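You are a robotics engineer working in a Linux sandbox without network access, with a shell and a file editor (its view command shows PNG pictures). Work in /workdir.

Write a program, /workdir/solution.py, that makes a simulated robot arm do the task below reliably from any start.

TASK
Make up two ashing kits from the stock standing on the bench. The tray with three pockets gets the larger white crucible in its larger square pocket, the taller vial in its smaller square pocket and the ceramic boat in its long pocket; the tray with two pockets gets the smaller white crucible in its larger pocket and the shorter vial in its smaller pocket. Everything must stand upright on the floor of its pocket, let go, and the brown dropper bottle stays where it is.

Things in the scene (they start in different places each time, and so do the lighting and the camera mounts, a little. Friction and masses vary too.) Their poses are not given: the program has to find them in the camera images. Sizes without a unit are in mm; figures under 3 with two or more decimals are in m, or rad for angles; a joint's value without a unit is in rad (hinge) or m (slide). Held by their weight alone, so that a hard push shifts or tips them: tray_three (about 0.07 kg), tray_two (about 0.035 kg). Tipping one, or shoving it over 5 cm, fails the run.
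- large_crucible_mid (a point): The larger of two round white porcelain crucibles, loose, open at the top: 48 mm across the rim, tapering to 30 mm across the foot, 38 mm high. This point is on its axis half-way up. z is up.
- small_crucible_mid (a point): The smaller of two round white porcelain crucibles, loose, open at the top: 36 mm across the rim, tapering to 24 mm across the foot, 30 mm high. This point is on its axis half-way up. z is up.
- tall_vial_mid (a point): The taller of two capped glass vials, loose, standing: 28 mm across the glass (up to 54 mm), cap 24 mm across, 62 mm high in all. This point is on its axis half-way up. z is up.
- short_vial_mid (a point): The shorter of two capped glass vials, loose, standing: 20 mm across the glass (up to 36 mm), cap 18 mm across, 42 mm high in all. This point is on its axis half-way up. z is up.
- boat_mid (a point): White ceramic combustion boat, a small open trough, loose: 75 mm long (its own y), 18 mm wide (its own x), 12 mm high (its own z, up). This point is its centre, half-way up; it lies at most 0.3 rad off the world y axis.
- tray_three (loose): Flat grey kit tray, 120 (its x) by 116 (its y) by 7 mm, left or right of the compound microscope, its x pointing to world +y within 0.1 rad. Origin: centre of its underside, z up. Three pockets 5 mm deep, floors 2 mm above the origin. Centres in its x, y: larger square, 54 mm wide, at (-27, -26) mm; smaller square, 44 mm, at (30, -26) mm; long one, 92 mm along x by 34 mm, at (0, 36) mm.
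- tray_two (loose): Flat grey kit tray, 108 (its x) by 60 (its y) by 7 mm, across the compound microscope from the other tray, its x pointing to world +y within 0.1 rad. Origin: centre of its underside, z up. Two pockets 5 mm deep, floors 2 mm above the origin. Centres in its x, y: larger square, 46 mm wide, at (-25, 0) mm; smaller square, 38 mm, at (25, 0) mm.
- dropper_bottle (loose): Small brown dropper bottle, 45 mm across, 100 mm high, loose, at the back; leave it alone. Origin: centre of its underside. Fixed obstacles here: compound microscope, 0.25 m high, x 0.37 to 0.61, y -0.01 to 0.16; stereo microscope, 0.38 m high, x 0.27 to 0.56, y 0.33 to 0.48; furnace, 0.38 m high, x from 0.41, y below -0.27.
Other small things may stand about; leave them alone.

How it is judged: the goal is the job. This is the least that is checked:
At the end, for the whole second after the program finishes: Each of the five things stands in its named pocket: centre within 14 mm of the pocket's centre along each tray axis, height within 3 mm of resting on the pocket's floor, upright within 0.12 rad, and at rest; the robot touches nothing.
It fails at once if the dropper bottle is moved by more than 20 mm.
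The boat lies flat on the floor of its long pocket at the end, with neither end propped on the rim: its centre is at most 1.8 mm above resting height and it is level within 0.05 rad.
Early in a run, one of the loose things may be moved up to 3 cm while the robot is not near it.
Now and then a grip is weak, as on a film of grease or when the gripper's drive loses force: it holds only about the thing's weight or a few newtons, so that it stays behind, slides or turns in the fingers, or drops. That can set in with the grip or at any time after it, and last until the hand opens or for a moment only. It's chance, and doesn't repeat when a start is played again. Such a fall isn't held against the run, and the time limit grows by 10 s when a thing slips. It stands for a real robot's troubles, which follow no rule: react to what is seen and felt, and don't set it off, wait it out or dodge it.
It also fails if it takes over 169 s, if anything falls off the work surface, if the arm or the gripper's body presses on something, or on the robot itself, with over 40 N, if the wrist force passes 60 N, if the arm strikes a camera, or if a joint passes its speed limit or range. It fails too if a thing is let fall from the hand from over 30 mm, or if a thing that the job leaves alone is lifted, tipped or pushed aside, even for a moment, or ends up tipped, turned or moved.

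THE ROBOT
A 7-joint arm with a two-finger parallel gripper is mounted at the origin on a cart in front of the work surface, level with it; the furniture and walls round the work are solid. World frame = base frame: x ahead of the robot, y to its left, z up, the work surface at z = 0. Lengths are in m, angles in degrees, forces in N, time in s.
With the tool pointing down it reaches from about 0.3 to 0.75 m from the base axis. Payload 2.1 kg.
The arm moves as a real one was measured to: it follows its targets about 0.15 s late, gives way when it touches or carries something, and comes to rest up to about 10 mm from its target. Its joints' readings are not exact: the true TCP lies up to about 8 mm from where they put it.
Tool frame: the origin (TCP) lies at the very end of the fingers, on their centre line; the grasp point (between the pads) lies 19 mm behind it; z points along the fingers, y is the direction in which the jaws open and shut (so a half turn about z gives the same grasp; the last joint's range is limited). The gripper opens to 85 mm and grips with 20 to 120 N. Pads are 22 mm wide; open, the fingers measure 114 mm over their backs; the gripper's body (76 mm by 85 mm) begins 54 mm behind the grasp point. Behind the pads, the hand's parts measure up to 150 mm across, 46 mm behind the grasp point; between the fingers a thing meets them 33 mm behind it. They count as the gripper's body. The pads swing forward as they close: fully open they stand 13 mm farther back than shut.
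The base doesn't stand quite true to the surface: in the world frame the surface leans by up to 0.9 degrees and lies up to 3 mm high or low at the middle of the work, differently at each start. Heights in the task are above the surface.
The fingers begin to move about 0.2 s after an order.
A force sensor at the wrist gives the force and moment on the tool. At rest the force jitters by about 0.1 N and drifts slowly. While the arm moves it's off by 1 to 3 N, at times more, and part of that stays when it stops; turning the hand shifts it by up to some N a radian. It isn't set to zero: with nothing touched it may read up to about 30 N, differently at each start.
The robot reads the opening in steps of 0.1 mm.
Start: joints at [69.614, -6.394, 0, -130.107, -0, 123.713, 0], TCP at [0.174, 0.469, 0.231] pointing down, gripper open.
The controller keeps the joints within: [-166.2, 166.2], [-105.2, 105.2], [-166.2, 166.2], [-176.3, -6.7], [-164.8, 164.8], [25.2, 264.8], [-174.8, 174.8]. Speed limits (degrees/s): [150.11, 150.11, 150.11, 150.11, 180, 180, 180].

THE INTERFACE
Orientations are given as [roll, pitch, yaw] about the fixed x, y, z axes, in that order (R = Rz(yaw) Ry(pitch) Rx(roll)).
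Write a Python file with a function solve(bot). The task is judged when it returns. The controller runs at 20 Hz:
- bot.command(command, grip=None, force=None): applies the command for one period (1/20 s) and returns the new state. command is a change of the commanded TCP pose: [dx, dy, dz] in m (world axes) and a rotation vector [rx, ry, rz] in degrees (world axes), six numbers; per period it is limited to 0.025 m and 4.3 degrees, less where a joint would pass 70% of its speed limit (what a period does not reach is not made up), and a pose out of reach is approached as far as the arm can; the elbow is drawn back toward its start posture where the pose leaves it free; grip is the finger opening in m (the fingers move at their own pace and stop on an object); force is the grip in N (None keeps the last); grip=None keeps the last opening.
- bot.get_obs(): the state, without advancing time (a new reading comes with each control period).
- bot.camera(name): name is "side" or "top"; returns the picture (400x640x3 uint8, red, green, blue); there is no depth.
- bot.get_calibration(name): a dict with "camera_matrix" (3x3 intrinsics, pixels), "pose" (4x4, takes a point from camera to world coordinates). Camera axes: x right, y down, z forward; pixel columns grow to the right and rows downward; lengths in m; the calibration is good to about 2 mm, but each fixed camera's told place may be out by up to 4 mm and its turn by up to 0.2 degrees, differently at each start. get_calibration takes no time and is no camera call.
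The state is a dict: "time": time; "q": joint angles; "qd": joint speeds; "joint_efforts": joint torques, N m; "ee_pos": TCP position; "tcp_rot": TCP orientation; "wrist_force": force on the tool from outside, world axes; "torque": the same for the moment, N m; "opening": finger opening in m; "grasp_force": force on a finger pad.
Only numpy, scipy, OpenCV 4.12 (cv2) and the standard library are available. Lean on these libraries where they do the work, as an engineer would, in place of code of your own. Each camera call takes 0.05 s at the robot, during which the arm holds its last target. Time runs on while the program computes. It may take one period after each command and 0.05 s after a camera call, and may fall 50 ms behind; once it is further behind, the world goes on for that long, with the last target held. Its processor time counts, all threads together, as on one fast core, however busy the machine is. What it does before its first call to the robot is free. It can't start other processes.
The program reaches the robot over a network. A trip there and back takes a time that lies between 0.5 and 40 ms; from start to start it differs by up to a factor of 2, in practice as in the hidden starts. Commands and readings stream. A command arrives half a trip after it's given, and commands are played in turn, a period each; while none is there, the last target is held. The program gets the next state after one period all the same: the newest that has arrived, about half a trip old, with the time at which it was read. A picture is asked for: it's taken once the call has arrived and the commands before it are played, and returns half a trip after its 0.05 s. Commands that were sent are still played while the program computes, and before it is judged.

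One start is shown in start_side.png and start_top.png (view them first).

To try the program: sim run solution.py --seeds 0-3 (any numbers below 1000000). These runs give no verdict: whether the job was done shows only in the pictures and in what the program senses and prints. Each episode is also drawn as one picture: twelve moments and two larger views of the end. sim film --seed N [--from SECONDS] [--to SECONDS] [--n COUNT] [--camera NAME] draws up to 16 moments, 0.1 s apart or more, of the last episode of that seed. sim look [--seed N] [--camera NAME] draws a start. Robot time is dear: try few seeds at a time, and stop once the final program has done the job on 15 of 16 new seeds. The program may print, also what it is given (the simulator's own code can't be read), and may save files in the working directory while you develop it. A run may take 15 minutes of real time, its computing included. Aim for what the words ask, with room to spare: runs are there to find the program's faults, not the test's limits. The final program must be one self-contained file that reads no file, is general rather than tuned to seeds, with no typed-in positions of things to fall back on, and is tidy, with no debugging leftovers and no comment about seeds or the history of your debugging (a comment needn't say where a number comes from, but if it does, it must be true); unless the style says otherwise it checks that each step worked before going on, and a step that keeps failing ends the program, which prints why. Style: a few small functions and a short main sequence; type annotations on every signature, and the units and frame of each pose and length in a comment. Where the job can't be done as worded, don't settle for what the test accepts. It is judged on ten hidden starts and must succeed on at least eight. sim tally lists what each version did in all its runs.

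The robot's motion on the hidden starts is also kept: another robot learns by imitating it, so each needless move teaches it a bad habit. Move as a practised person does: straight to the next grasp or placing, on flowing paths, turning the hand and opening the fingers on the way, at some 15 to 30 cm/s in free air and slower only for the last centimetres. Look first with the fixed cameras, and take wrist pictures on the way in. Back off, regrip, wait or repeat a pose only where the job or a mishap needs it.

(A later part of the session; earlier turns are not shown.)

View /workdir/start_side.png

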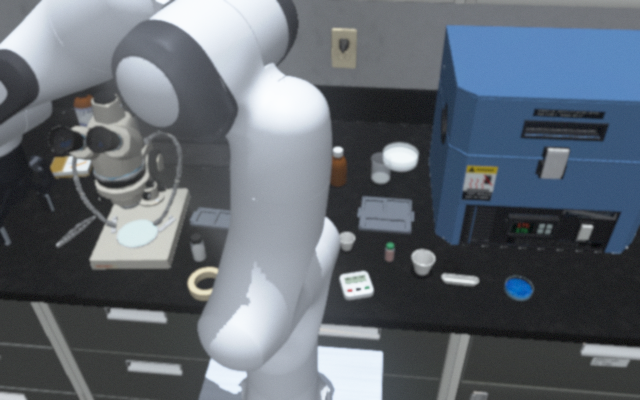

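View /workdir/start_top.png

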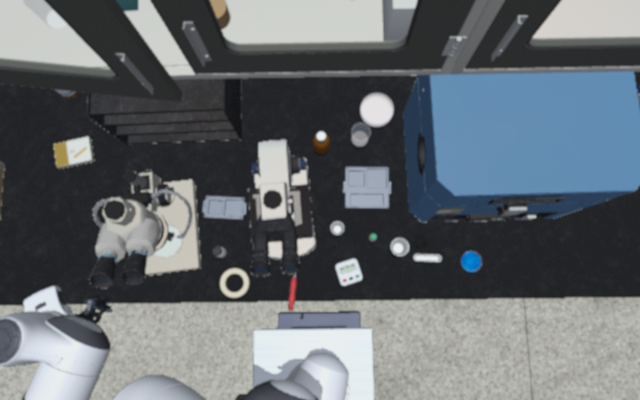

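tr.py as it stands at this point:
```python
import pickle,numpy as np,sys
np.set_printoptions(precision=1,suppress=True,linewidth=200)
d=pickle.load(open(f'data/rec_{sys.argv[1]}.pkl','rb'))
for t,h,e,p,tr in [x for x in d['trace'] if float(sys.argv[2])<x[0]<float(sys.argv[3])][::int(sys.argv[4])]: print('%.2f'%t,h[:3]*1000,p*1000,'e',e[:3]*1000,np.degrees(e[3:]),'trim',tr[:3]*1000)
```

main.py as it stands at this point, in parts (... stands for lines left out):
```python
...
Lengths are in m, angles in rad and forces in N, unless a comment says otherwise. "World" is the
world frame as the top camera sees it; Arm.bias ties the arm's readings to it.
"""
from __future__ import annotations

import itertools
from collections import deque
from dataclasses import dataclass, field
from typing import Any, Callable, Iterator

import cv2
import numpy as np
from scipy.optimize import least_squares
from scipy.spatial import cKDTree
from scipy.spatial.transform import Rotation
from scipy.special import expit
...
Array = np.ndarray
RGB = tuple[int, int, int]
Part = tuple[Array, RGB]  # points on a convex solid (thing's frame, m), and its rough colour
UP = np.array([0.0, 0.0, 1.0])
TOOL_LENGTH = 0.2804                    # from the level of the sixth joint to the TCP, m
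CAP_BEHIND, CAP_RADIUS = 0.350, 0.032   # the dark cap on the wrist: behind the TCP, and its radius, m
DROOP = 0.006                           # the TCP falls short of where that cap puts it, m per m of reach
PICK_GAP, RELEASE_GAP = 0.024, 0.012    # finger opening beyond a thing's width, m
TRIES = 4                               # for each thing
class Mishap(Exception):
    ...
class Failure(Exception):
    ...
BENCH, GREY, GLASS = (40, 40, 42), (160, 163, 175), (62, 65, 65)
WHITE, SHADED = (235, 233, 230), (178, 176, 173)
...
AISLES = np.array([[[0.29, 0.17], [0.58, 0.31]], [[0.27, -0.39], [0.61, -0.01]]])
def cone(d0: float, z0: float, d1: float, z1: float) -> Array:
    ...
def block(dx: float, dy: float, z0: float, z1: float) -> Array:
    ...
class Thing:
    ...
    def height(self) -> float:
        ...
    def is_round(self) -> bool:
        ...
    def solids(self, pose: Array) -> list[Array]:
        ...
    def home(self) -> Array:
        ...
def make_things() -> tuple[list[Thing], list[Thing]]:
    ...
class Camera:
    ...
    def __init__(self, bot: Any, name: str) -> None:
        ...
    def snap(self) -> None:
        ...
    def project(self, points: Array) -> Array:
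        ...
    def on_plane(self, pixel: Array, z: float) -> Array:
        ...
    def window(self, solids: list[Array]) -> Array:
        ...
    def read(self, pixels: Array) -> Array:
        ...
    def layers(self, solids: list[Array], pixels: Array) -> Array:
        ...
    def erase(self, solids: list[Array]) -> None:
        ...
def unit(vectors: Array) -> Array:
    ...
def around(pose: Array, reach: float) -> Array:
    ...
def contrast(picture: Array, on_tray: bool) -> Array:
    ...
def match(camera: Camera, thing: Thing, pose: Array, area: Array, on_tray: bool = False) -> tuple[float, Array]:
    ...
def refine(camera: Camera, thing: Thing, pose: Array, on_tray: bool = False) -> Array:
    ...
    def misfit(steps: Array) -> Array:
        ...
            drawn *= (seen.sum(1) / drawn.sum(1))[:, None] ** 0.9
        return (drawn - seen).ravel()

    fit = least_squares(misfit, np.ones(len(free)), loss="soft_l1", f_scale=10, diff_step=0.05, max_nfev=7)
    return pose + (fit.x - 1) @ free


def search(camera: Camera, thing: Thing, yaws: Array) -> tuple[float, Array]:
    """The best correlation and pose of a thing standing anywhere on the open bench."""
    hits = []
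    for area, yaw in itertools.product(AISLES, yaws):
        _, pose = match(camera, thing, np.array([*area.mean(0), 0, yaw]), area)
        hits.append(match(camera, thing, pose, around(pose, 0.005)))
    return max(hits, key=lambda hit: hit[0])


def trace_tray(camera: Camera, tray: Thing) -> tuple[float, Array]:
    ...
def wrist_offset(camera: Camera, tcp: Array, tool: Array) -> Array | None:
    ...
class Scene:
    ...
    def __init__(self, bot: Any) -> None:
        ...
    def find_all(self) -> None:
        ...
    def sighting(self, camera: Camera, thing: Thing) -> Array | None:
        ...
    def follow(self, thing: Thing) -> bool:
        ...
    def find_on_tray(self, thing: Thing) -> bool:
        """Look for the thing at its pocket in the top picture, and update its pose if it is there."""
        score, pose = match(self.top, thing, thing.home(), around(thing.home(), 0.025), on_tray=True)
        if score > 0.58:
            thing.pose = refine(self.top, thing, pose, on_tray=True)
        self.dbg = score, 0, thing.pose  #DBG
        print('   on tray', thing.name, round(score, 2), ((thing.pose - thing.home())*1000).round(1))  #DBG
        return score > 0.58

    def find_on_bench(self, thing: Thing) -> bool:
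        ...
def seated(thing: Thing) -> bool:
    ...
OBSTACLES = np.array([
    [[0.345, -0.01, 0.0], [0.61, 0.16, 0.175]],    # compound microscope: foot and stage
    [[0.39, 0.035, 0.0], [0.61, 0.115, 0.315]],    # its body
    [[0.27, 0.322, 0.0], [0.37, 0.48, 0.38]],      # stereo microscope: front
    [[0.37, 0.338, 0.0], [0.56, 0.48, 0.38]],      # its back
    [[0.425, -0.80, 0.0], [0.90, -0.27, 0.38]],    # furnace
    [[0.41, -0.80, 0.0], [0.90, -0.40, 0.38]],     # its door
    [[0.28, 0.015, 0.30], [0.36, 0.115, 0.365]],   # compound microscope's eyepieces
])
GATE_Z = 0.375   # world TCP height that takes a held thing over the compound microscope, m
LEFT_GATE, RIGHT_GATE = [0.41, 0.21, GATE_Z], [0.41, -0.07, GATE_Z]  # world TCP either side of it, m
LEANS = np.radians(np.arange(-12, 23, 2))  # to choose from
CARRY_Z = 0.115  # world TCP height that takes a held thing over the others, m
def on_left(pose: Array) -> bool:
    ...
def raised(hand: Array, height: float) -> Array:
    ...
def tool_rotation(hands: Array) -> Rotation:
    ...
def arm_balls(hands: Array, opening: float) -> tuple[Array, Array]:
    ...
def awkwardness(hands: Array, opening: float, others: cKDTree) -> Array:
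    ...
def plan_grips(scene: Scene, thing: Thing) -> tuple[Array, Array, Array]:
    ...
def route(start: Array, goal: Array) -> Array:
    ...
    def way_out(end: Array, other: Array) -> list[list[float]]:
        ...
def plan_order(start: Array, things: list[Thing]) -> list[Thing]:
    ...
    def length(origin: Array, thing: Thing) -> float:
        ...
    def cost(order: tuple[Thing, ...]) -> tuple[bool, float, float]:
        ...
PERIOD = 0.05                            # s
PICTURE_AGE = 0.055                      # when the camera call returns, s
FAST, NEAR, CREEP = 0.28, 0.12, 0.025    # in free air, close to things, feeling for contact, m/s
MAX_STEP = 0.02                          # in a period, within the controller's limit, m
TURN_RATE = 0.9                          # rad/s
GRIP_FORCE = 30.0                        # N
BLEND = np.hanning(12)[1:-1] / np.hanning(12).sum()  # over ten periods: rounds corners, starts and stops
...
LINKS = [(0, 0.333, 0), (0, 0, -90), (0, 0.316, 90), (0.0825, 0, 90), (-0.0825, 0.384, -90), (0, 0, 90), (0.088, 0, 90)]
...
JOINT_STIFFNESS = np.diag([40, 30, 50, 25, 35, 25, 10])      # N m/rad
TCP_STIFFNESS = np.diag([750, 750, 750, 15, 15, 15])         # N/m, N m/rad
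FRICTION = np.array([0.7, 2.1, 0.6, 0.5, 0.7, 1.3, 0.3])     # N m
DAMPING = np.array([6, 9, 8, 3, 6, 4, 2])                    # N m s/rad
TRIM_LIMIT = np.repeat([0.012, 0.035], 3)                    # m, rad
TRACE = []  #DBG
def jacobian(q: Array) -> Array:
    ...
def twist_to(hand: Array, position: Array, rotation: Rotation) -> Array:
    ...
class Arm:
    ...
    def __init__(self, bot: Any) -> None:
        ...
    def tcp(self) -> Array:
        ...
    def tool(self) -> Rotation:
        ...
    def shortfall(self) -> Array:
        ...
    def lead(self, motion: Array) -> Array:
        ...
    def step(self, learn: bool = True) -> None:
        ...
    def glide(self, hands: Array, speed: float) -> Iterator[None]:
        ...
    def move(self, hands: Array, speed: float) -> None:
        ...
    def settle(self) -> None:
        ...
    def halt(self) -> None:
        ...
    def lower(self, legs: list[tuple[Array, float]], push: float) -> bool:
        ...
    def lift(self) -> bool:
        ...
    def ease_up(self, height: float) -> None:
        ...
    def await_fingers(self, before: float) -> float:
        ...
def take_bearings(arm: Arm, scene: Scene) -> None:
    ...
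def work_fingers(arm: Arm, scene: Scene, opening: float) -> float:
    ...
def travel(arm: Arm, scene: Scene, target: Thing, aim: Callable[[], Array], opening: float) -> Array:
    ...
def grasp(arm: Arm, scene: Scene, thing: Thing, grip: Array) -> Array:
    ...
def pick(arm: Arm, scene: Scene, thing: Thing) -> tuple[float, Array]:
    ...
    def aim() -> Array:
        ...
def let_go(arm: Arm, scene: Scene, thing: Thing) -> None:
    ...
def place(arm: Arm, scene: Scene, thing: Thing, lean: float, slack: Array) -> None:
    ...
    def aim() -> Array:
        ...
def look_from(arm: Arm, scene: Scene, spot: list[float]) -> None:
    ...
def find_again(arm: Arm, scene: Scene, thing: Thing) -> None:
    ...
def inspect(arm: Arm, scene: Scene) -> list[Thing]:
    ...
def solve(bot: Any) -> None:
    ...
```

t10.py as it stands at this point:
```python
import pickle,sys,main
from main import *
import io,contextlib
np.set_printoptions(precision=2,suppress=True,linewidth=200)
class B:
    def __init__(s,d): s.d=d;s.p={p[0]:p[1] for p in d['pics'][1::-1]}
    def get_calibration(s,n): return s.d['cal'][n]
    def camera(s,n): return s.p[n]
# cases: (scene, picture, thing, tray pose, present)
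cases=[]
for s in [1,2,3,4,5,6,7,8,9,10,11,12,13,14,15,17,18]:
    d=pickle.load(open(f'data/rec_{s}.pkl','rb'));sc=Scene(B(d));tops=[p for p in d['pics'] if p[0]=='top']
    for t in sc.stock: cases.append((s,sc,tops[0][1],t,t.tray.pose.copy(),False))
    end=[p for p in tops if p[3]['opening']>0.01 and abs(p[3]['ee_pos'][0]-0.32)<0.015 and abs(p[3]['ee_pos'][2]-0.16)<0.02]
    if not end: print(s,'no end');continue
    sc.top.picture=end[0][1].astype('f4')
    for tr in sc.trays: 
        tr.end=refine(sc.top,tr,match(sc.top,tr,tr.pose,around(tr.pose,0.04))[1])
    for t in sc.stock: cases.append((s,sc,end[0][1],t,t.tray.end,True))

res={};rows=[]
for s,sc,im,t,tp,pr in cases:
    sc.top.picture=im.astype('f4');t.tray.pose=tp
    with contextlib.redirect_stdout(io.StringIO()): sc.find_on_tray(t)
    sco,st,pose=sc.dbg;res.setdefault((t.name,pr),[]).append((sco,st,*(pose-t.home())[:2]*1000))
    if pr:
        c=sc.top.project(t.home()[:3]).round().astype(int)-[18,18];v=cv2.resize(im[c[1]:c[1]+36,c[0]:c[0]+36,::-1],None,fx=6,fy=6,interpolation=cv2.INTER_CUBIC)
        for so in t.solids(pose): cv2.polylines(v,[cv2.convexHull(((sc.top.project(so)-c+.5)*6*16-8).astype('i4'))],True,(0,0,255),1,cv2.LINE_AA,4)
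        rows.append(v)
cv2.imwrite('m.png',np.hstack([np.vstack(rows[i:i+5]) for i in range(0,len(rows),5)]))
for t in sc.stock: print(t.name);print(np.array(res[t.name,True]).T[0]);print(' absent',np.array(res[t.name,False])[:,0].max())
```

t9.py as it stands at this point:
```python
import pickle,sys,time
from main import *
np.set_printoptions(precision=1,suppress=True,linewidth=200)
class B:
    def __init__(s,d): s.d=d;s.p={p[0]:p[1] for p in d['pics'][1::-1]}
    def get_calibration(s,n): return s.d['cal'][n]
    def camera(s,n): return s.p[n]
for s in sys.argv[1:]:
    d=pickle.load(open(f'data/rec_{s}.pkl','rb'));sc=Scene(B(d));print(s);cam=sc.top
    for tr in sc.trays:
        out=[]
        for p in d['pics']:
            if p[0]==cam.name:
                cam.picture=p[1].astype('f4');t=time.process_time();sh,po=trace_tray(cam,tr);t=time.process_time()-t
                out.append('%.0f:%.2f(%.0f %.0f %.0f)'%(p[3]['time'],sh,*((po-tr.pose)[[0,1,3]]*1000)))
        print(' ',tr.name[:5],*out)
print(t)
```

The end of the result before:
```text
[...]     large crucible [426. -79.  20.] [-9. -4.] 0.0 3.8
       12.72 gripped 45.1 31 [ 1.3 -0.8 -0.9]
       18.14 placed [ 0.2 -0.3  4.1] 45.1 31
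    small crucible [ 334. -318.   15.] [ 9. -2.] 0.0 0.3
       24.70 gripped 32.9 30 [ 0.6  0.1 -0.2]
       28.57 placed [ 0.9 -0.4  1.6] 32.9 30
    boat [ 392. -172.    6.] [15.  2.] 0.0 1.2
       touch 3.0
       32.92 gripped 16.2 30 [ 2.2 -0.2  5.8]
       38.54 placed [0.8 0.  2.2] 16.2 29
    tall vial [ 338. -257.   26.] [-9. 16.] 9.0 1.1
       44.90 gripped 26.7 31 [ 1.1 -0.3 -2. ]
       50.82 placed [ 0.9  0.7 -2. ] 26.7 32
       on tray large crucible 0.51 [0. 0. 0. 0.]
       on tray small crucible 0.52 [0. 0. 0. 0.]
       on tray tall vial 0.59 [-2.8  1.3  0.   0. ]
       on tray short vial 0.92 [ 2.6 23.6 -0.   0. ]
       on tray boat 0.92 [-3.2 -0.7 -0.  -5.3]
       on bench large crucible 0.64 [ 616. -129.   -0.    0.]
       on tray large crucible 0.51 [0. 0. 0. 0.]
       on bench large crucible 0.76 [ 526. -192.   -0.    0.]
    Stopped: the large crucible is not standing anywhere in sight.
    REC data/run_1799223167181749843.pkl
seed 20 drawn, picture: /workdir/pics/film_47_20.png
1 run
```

```bash
cd /workdir && python - <<'E'
import pickle,cv2,numpy as np
d=pickle.load(open('data/rec_20.pkl','rb'))
P=[p for p in d['pics'] if p[0]=='top' and abs(p[3]['time']-53)<1.2][-1][1]
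cv2.imwrite('m.png',cv2.resize(P[150:250,180:410,::-1],None,fx=7,fy=7,interpolation=cv2.INTER_CUBIC))
E
```

View /workdir/m.png

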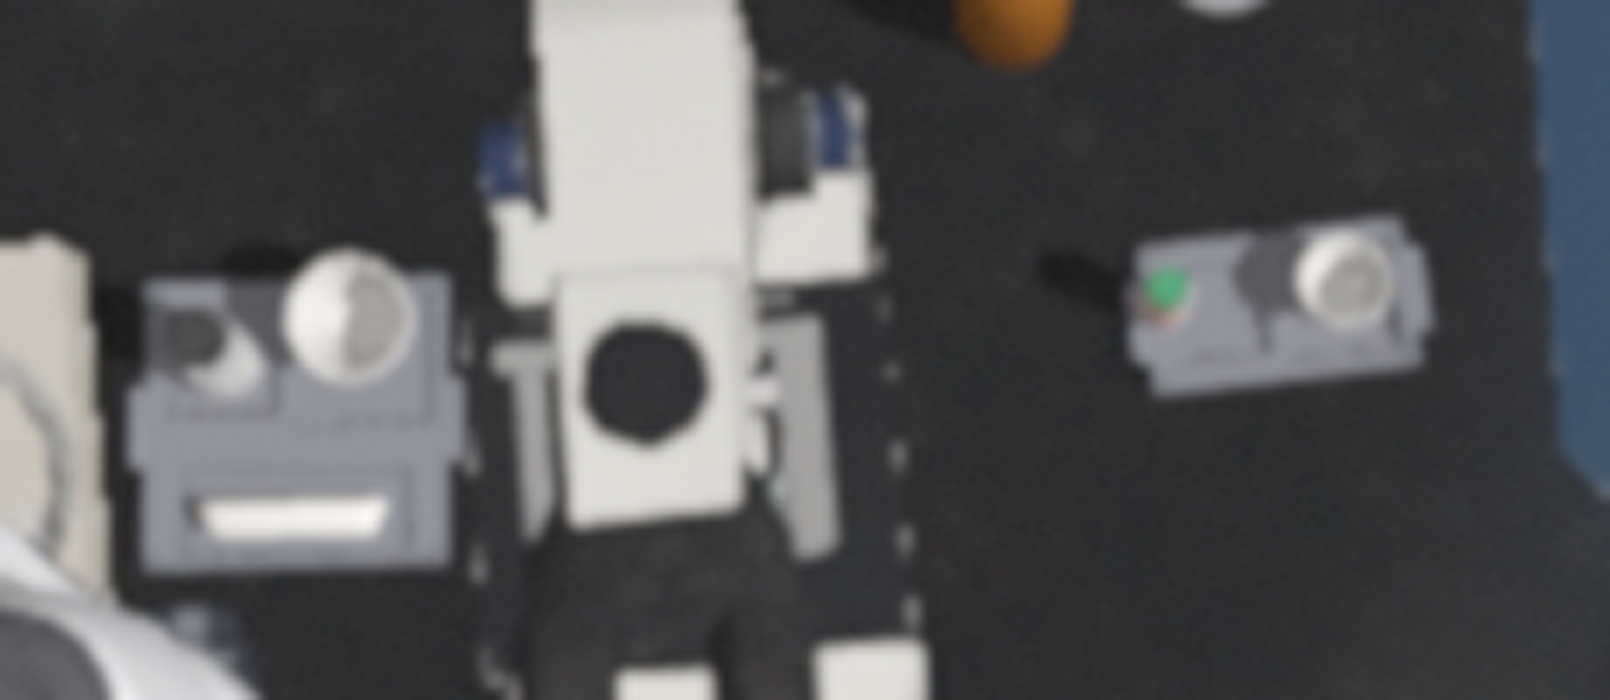

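```bash
cd /workdir && python - <<'E'
s=open('main.py').read()
def rep(a,b):
    global s
    assert s.count(a)==1,a
    s=s.replace(a,b)
rep('''        score, pose = match(self.top, thing, thing.home(), around(thing.home(), 0.025), on_tray=True)
''','''        side_lit = replace(thing, parts=[(points, WHITE if min(rgb) > 140 else rgb) for points, rgb in thing.parts])
        score, pose = best_of(match(self.top, look, thing.home(), around(thing.home(), 0.025), on_tray=True)
                              for look in (thing, side_lit))
''')
rep("    return max(hits, key=lambda hit: hit[0])\n","    return best_of(hits)\n")
rep('''def search(''','''def best_of(hits: Iterable[tuple[float, Array]]) -> tuple[float, Array]:
    return max(hits, key=lambda hit: hit[0])


def search(''')
rep("Callable, Iterator","Callable, Iterable, Iterator")
rep("import dataclass, field","import dataclass, field, replace")
open('main.py','w').write(s)
t=open('t10.py').read()
t=t.replace("17,18]","17,18,16,19,20]").replace(".T[0])",".T[[0,2,3]])").replace("precision=2","precision=2,floatmode='fixed'").replace("[:,0].max()","[:,0]")
open('t10.py','w').write(t)
E
python t10.py; python -c "
import cv2,numpy as np
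m=cv2.imread('m.png');w=m.shape[1]//2;cv2.imwrite('m.png',cv2.resize(np.vstack([m[:,:w],m[:,w:]]),None,fx=.7,fy=.7))"
```

View /workdir/m.png

```text
large crucible
[[ 0.87  0.75  0.85  0.79  0.79  0.82  0.74  0.69  0.76  0.79  0.78  0.85  0.80  0.82  0.77  0.79  0.79  0.75  0.78  0.68]
 [-6.17 -1.48 -3.52 -1.04 -2.17 -0.33  0.34 -4.39 -1.94  1.45 -0.01 -0.95 -1.10 -2.36  0.31  1.40  0.39  0.64  0.83  7.87]
 [-1.35  6.93 -7.19 -0.87  3.00  0.09 -0.32  1.41 -0.43  0.30 -0.24 -2.04  1.01 -0.41  0.15  1.64 -1.14  4.25 -0.44  0.91]]
 absent [0.33 0.48 0.38 0.34 0.53 0.33 0.34 0.51 0.53 0.44 0.30 0.34 0.30 0.30 0.44 0.57 0.42 0.45 0.43 0.29]
small crucible
[[  0.84   0.66   0.87   0.86   0.76   0.88   0.88   0.68   0.73   0.80   0.84   0.79   0.86   0.81   0.86   0.74   0.88   0.75   0.81   0.75]
 [-11.13  -2.57  -3.74  -2.82  -3.31  -2.58  -1.48  -4.86   0.89   5.71  -2.41   3.50   1.03   2.68  -1.84   0.53   1.91   1.81   0.21   1.98]
 [  1.21  -4.99  -1.64  -2.09   0.07  -3.40  -0.28  -5.27  -0.21  -0.82  -5.12   1.54   3.68   0.24  -4.38   3.95  -0.28   0.03  -0.92   1.49]]
 absent [0.33 0.49 0.37 0.23 0.46 0.21 0.35 0.47 0.49 0.26 0.19 0.23 0.20 0.41 0.38 0.50 0.30 0.35 0.33 0.27]
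tall vial
[[ 0.74  0.78  0.84  0.91  0.93  0.90  0.93  0.88  0.80  0.83  0.82  0.91  0.86  0.77  0.78  0.69  0.74  0.87  0.72  0.85]
 [ 4.95 -2.87 -1.76 -0.55 -2.31 -0.79 -0.10 -1.62 -0.59  1.69  1.57  0.87  2.79 -0.58  1.02  1.45  3.42 -0.92  4.25 -3.18]
 [ 1.92 -3.93  2.97  1.69 -2.73  5.17  5.32 -3.23  0.68  0.87 -1.49  1.09  3.55  4.21  2.34  0.01  0.74 -0.98  0.87 -1.20]]
 absent [0.46 0.63 0.44 0.51 0.59 0.44 0.47 0.60 0.58 0.57 0.45 0.43 0.49 0.47 0.60 0.63 0.49 0.54 0.59 0.49]
short vial
[[ 0.95  0.94  0.96  0.94  0.95  0.96  0.98  0.92  0.96  0.96  0.96  0.95  0.97  0.95  0.95  0.95  0.95  0.97  0.96  0.91]
 [ 8.86 -1.13 -2.19 -1.52 -1.35 -0.42 -0.05 -1.81  2.21  2.42 -0.97  3.82  2.96  2.28  1.39  2.84  1.78  3.17  2.52  2.69]
 [ 5.52 -1.91  0.16 -2.01 -1.82  0.98  0.10 -4.05  5.59  0.76 -0.58  6.80 -1.03  6.98  3.74 -0.87 -0.94  0.38  4.65 24.27]]
 absent [0.17 0.07 0.15 0.06 0.24 0.16 0.14 0.13 0.16 0.15 0.11 0.22 0.15 0.28 0.16 0.13 0.03 0.23 0.12 0.13]
boat
[[ 0.90  0.92  0.92  0.93  0.86  0.94  0.92  0.79  0.86  0.93  0.86  0.92  0.94  0.73  0.90  0.83  0.93  0.92  0.92  0.90]
 [-1.26 -2.05 -4.28 -2.44 -3.30  0.32  0.03 -4.07 -0.05  2.22  0.86  0.12  2.70  1.12 -0.28  1.48  1.07  0.45  1.17 -4.19]
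 [ 0.89 -0.24 -2.21  1.71 -1.99  2.82  0.82  4.87 -2.04 -0.38  1.15  1.33 -0.17 -1.67  1.74  0.18 -0.03  0.47  1.41 -0.16]]
 absent [0.35 0.49 0.37 0.35 0.46 0.29 0.30 0.47 0.51 0.38 0.22 0.23 0.31 0.28 0.42 0.58 0.31 0.34 0.40 0.25]
```

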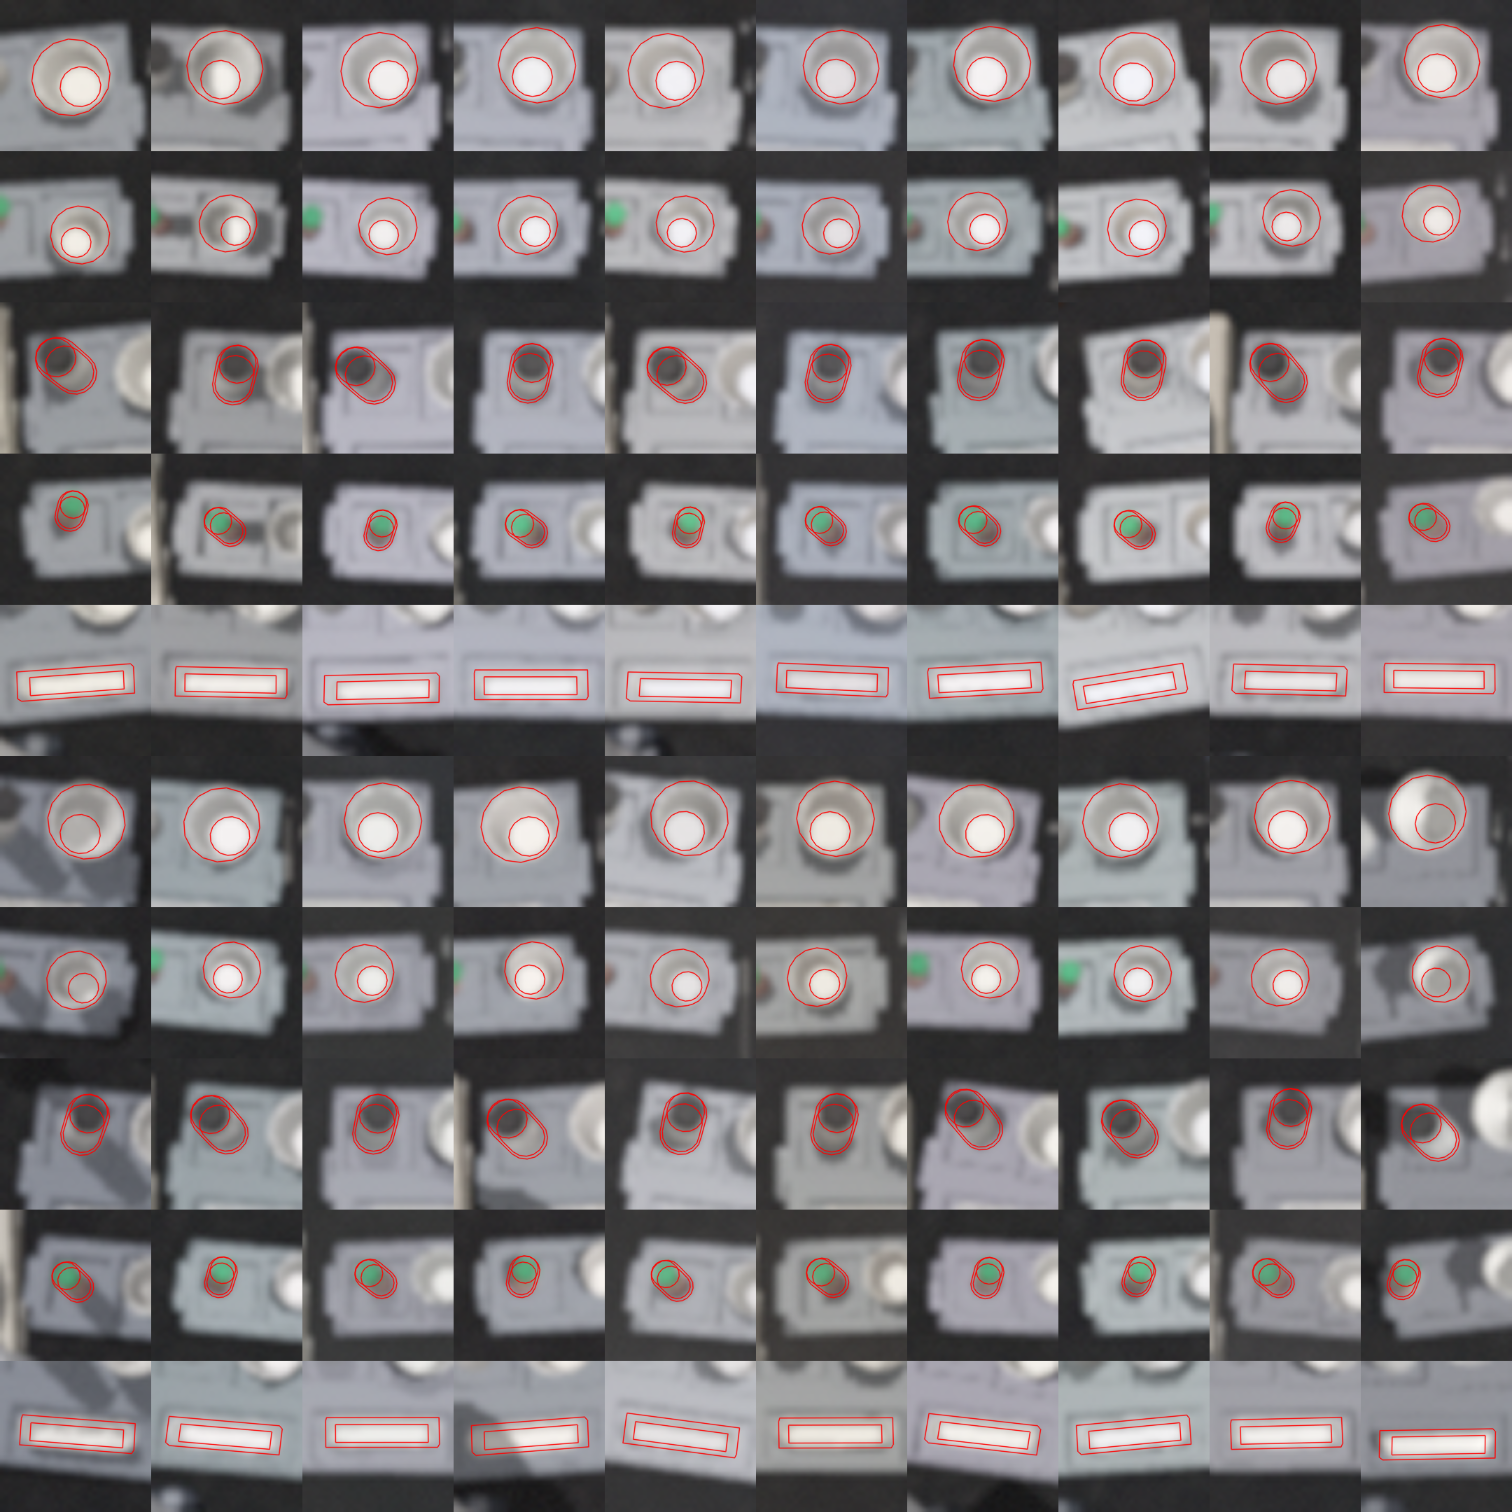

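```bash
cd /workdir && sed -i 's/score > 0\.58/score > 0.6/' main.py && cat > t15.py <<'E'
exec(open('t9.py').read().split('for s in')[0])
for s in sys.argv[1:]:
    d=pickle.load(open(f'data/rec_{s}.pkl','rb'));top=Camera(B(d),'top');out=[];P=[p for p in d['pics'] if p[0]=='top'];last=None
    for n,im,a,b in P[1:]:
        if b['ee_pos'][2]>0.15: continue
        top.picture=im.astype('f4');since=PICTURE_AGE*jacobian(np.radians(b['q']))@np.radians(b['qd'])
        o=wrist_offset(top,np.array(b['ee_pos'])-since[:3],(Rotation.from_rotvec(-since[3:])*Rotation.from_euler('xyz',b['tcp_rot'],degrees=True)).as_matrix())
        if o is None: out.append('None');continue
        if b['ee_pos'][2]<0.045 and last is not None: out.append('%.0f:%s'%(b['time'],((o-last)[:2]*1000).round(1)))
        last=o
    print(s,*out)
E
python t15.py 9 12 13 14 15 17 19 20; python tr.py 12 2.2 4.6 3;python tr.py 12 8.0 10 3
```

```text
9 4:[-0.3 -0.9] 10:[-0.8  0.8] 13:[-0.2  0.5] 17:[-0.6 -0.8] 20:[-0.9 -0.1] 27:[-0.6 -0.4] 33:[-0.8 -0.1] 39:[-0.4 -0.6] 45:[-1.4 -3.3] 52:[-0.6  0. ]
12 4:[-0.4 -0.7] 10:[-0.5  0.3] 13:[-0.4  0.1] 16:[0.2 0.5] 19:[-0.7  0.5] 25:[-0.3 -0.5] 32:[-0.9  0.4] 38:[-0.2 -0.2] 44:[-1.3 -1.3] 51:[-1.   0.5]
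13 4:[ 0.2 -0.5] 8:[ 0.  -0.3] 14:[-0.5 -0.3] 18:[ 0.9 -0.3] 22:[-0.5  0.1] 25:[0.  0.2] 28:[-0.7 -0.7] 30:[-0.2  0.2] 31:[-0.2 -0.1] 34:[0.5 0.3] 38:[-0.6 -1. ] 44:[-0.6 -0.3]
14 4:[-0.3 -1.1] 10:[-0.4 -0.1] 14:[-0.9  0.2] 20:[-0.6  0. ] 26:[-1.1 -0.3] 32:[-0.5 -0.7] 38:[-0.6 -0.2] 42:[0.7 0.3] 45:[-4.3 -1.3] 52:[-0.1  0.4]
15 4:[ 0.6 -0.5] 7:[-0.6 -0.6] 13:[-1.2 -0.4] 17:[0.6 0.9] 21:[-1.   0.6] 25:[-1.   0.6] 28:[-5.7  1. ] 32:[1.9 0.8] 35:[-1.   0.6] 42:[-1.  -0.9]
17 4:[-0.5 -0.6] 7:[-0. -0.] 13:[-0.5 -0.3] 17:[-0.2 -0.4] 21:[-0.7  0.1] 24:[-0.1  0.1] 28:[-0.7 -0.6] 32:[1.3 0.7] 35:[-0.9 -1.3] 42:[-0.6  0.2]
19 4:[ 0.8 -0.2] 7:[-0.3 -0.3] 13:[-0.9 -0.1] 15:[ 0.1 -0.1] 16:[-0.2  0.2] 20:[-0.7  1. ] 25:[-0.8  0.7] 26:[0.4 0.2] 29:[-0.4  0.4] 32:[-4.2  1.4] 35:[ 1.3 -0.6] 39:[-0.7 -0.2] 45:[-0.8 -0.6]
20 4:[-0.5 -0.6] 9:[-0.4  0.7] 12:[-0.6  0.4] 18:[-0.5 -0.2] 24:[-0.9 -0.5] 29:[-0.3  0.3] 33:[-1.  -0.2] 39:[0.2 0.2] 45:[-1.3 -1.4] 51:[-0.3  0. ]
2.23 [361.6 254.8 100.6] [338.2 253.1 114.6] e [ 6.3 -0.3  7.4] [ 1.1 -1.8 -0.5] trim [ 1.1 -3.5 -1.2]
2.38 [362.6 254.9  83.1] [359.9 253.2  98.6] e [-1.1  0.7  5.4] [ 0.6 -1.1 -0.1] trim [ 1.1 -3.5 -1. ]
2.59 [362.9 255.2  66.4] [364.8 252.4  79.8] e [-2.   2.9  3.7] [ 0.1 -0.2  0.1] trim [ 0.7 -3.1 -0.4]
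2.74 [363.9 256.1  53.5] [362.3 254.4  69.1] e [ 0.   1.4 -0.3] [-0.2  0.  -0. ] trim [ 0.6 -2.6 -0.2]
2.89 [364.4 256.6  44.1] [360.4 255.1  55.1] e [ 3.   0.6 -0. ] [-0.1 -0.  -0.1] trim [ 1.1 -2.5 -0.3]
3.04 [364.5 256.6  35.6] [360.9 254.6  43.1] e [3.7 1.6 2.4] [ 0.2  0.1 -0.1] trim [ 2.1 -2.1  0.1]
3.19 [364.5 256.6  27. ] [363.4 253.8  35.3] e [1.8 2.4 2. ] [ 0.3  0.2 -0. ] trim [ 2.9 -1.5  0.8]
3.34 [364.5 256.6  20.1] [364.7 253.5  28.6] e [-0.1  3.2  0.1] [0.1 0.2 0.1] trim [ 3.  -0.5  1.1]
3.49 [364.5 256.6  17.2] [364.  254.3  21.5] e [ 0.1  2.6 -0.2] [0.1 0.1 0.1] trim [3.  0.5 1. ]
3.64 [364.5 256.6  17. ] [363.3 255.   16.4] e [1.1 1.8 1.5] [ 0.2  0.  -0. ] trim [3.2 1.2 1.3]
3.92 [364.5 256.6  17. ] [364.4 256.2  15.8] e [0.2 0.4 1.1] [ 0.1 -0.  -0. ] trim [3.2 1.2 1.3]
4.07 [364.5 256.6  17. ] [364.7 256.6  16. ] e [0.  0.4 1.1] [ 0.1 -0.   0. ] trim [3.2 1.2 1.3]
4.22 [364.5 256.6  17.4] [364.7 257.   16. ] e [-0.2 -0.3  1. ] [-0.1 -0.   0.1] trim [3.2 1.1 1.5]
4.37 [364.5 256.6  22.4] [365.9 257.6  17.3] e [-0.9 -0.6  1.2] [-0.2 -0.   0.1] trim [3.  1.  1.9]
4.52 [364.5 256.6  35.3] [365.6 259.7  24.8] e [-1.5 -2.3 -0.8] [-0.1  0.  -0.1] trim [2.5 0.4 1.9]
8.03 [ 531.3 -119.4  116.1] [ 514.3 -114.1  158.6] e [ 2.7  0.4 -6.7] [-1.3 -1.1  0.3] trim [ 3.2 -3.   0.2]
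8.18 [ 534.6 -120.8   95.4] [ 527.7 -122.1  122.9] e [ 0.9  3.2 -2.9] [-1.  -1.   0.3] trim [ 3.2 -3.   0.1]
8.33 [ 534.7 -120.8   78.4] [ 533.8 -124.7   95.6] e [-0.4  4.6  2.9] [-0.2 -0.8  0.2] trim [ 3.2 -2.9  0.2]
8.55 [ 535.3 -121.1   62.1] [ 536.4 -125.3   78.2] e [-1.2  4.3  1.2] [ 0.  -0.4  0.1] trim [ 3.1 -2.3  0.5]
8.70 [ 537.2 -121.9   49.4] [ 535.8 -124.2   69. ] e [-0.8  3.6 -4.7] [-0.2 -0.2  0.1] trim [ 2.8 -1.4 -0.2]
8.85 [ 538.3 -122.4   40.1] [ 535.2 -123.3   53. ] e [ 1.2  1.9 -3.2] [-0.2 -0.5  0. ] trim [ 2.9 -0.8 -1.2]
9.00 [ 538.4 -122.5   32.4] [ 535.6 -123.4   38.7] e [2.3 1.1 2. ] [ 0.1 -0.6 -0. ] trim [ 3.5 -0.4 -1.1]
9.15 [ 538.4 -122.5   27. ] [ 536.6 -123.3   30.7] e [1.9 1.  3.4] [ 0.2 -0.3  0. ] trim [ 4.2 -0.1 -0. ]
9.30 [ 538.4 -122.5   23.2] [ 537.5 -122.7   26.5] e [1.2 0.5 2.1] [ 0.1 -0.1  0.1] trim [4.7 0.1 0.9]
9.45 [ 538.4 -122.5   19.5] [ 538.1 -122.    23.8] e [ 0.5 -0.3  0.4] [-0.1  0.1  0.1] trim [5.  0.1 1.2]
9.60 [ 538.4 -122.5   23.2] [ 539.6 -121.4   23.1] e [-0.8 -0.9  0. ] [-0.3  0.3  0.2] trim [ 5.  -0.   1.1]
9.88 [ 538.4 -122.5   23.2] [ 541.  -121.1   23.6] e [-2.6 -1.1 -0.5] [-0.4  0.5  0.1] trim [ 5.  -0.   1.1]
```

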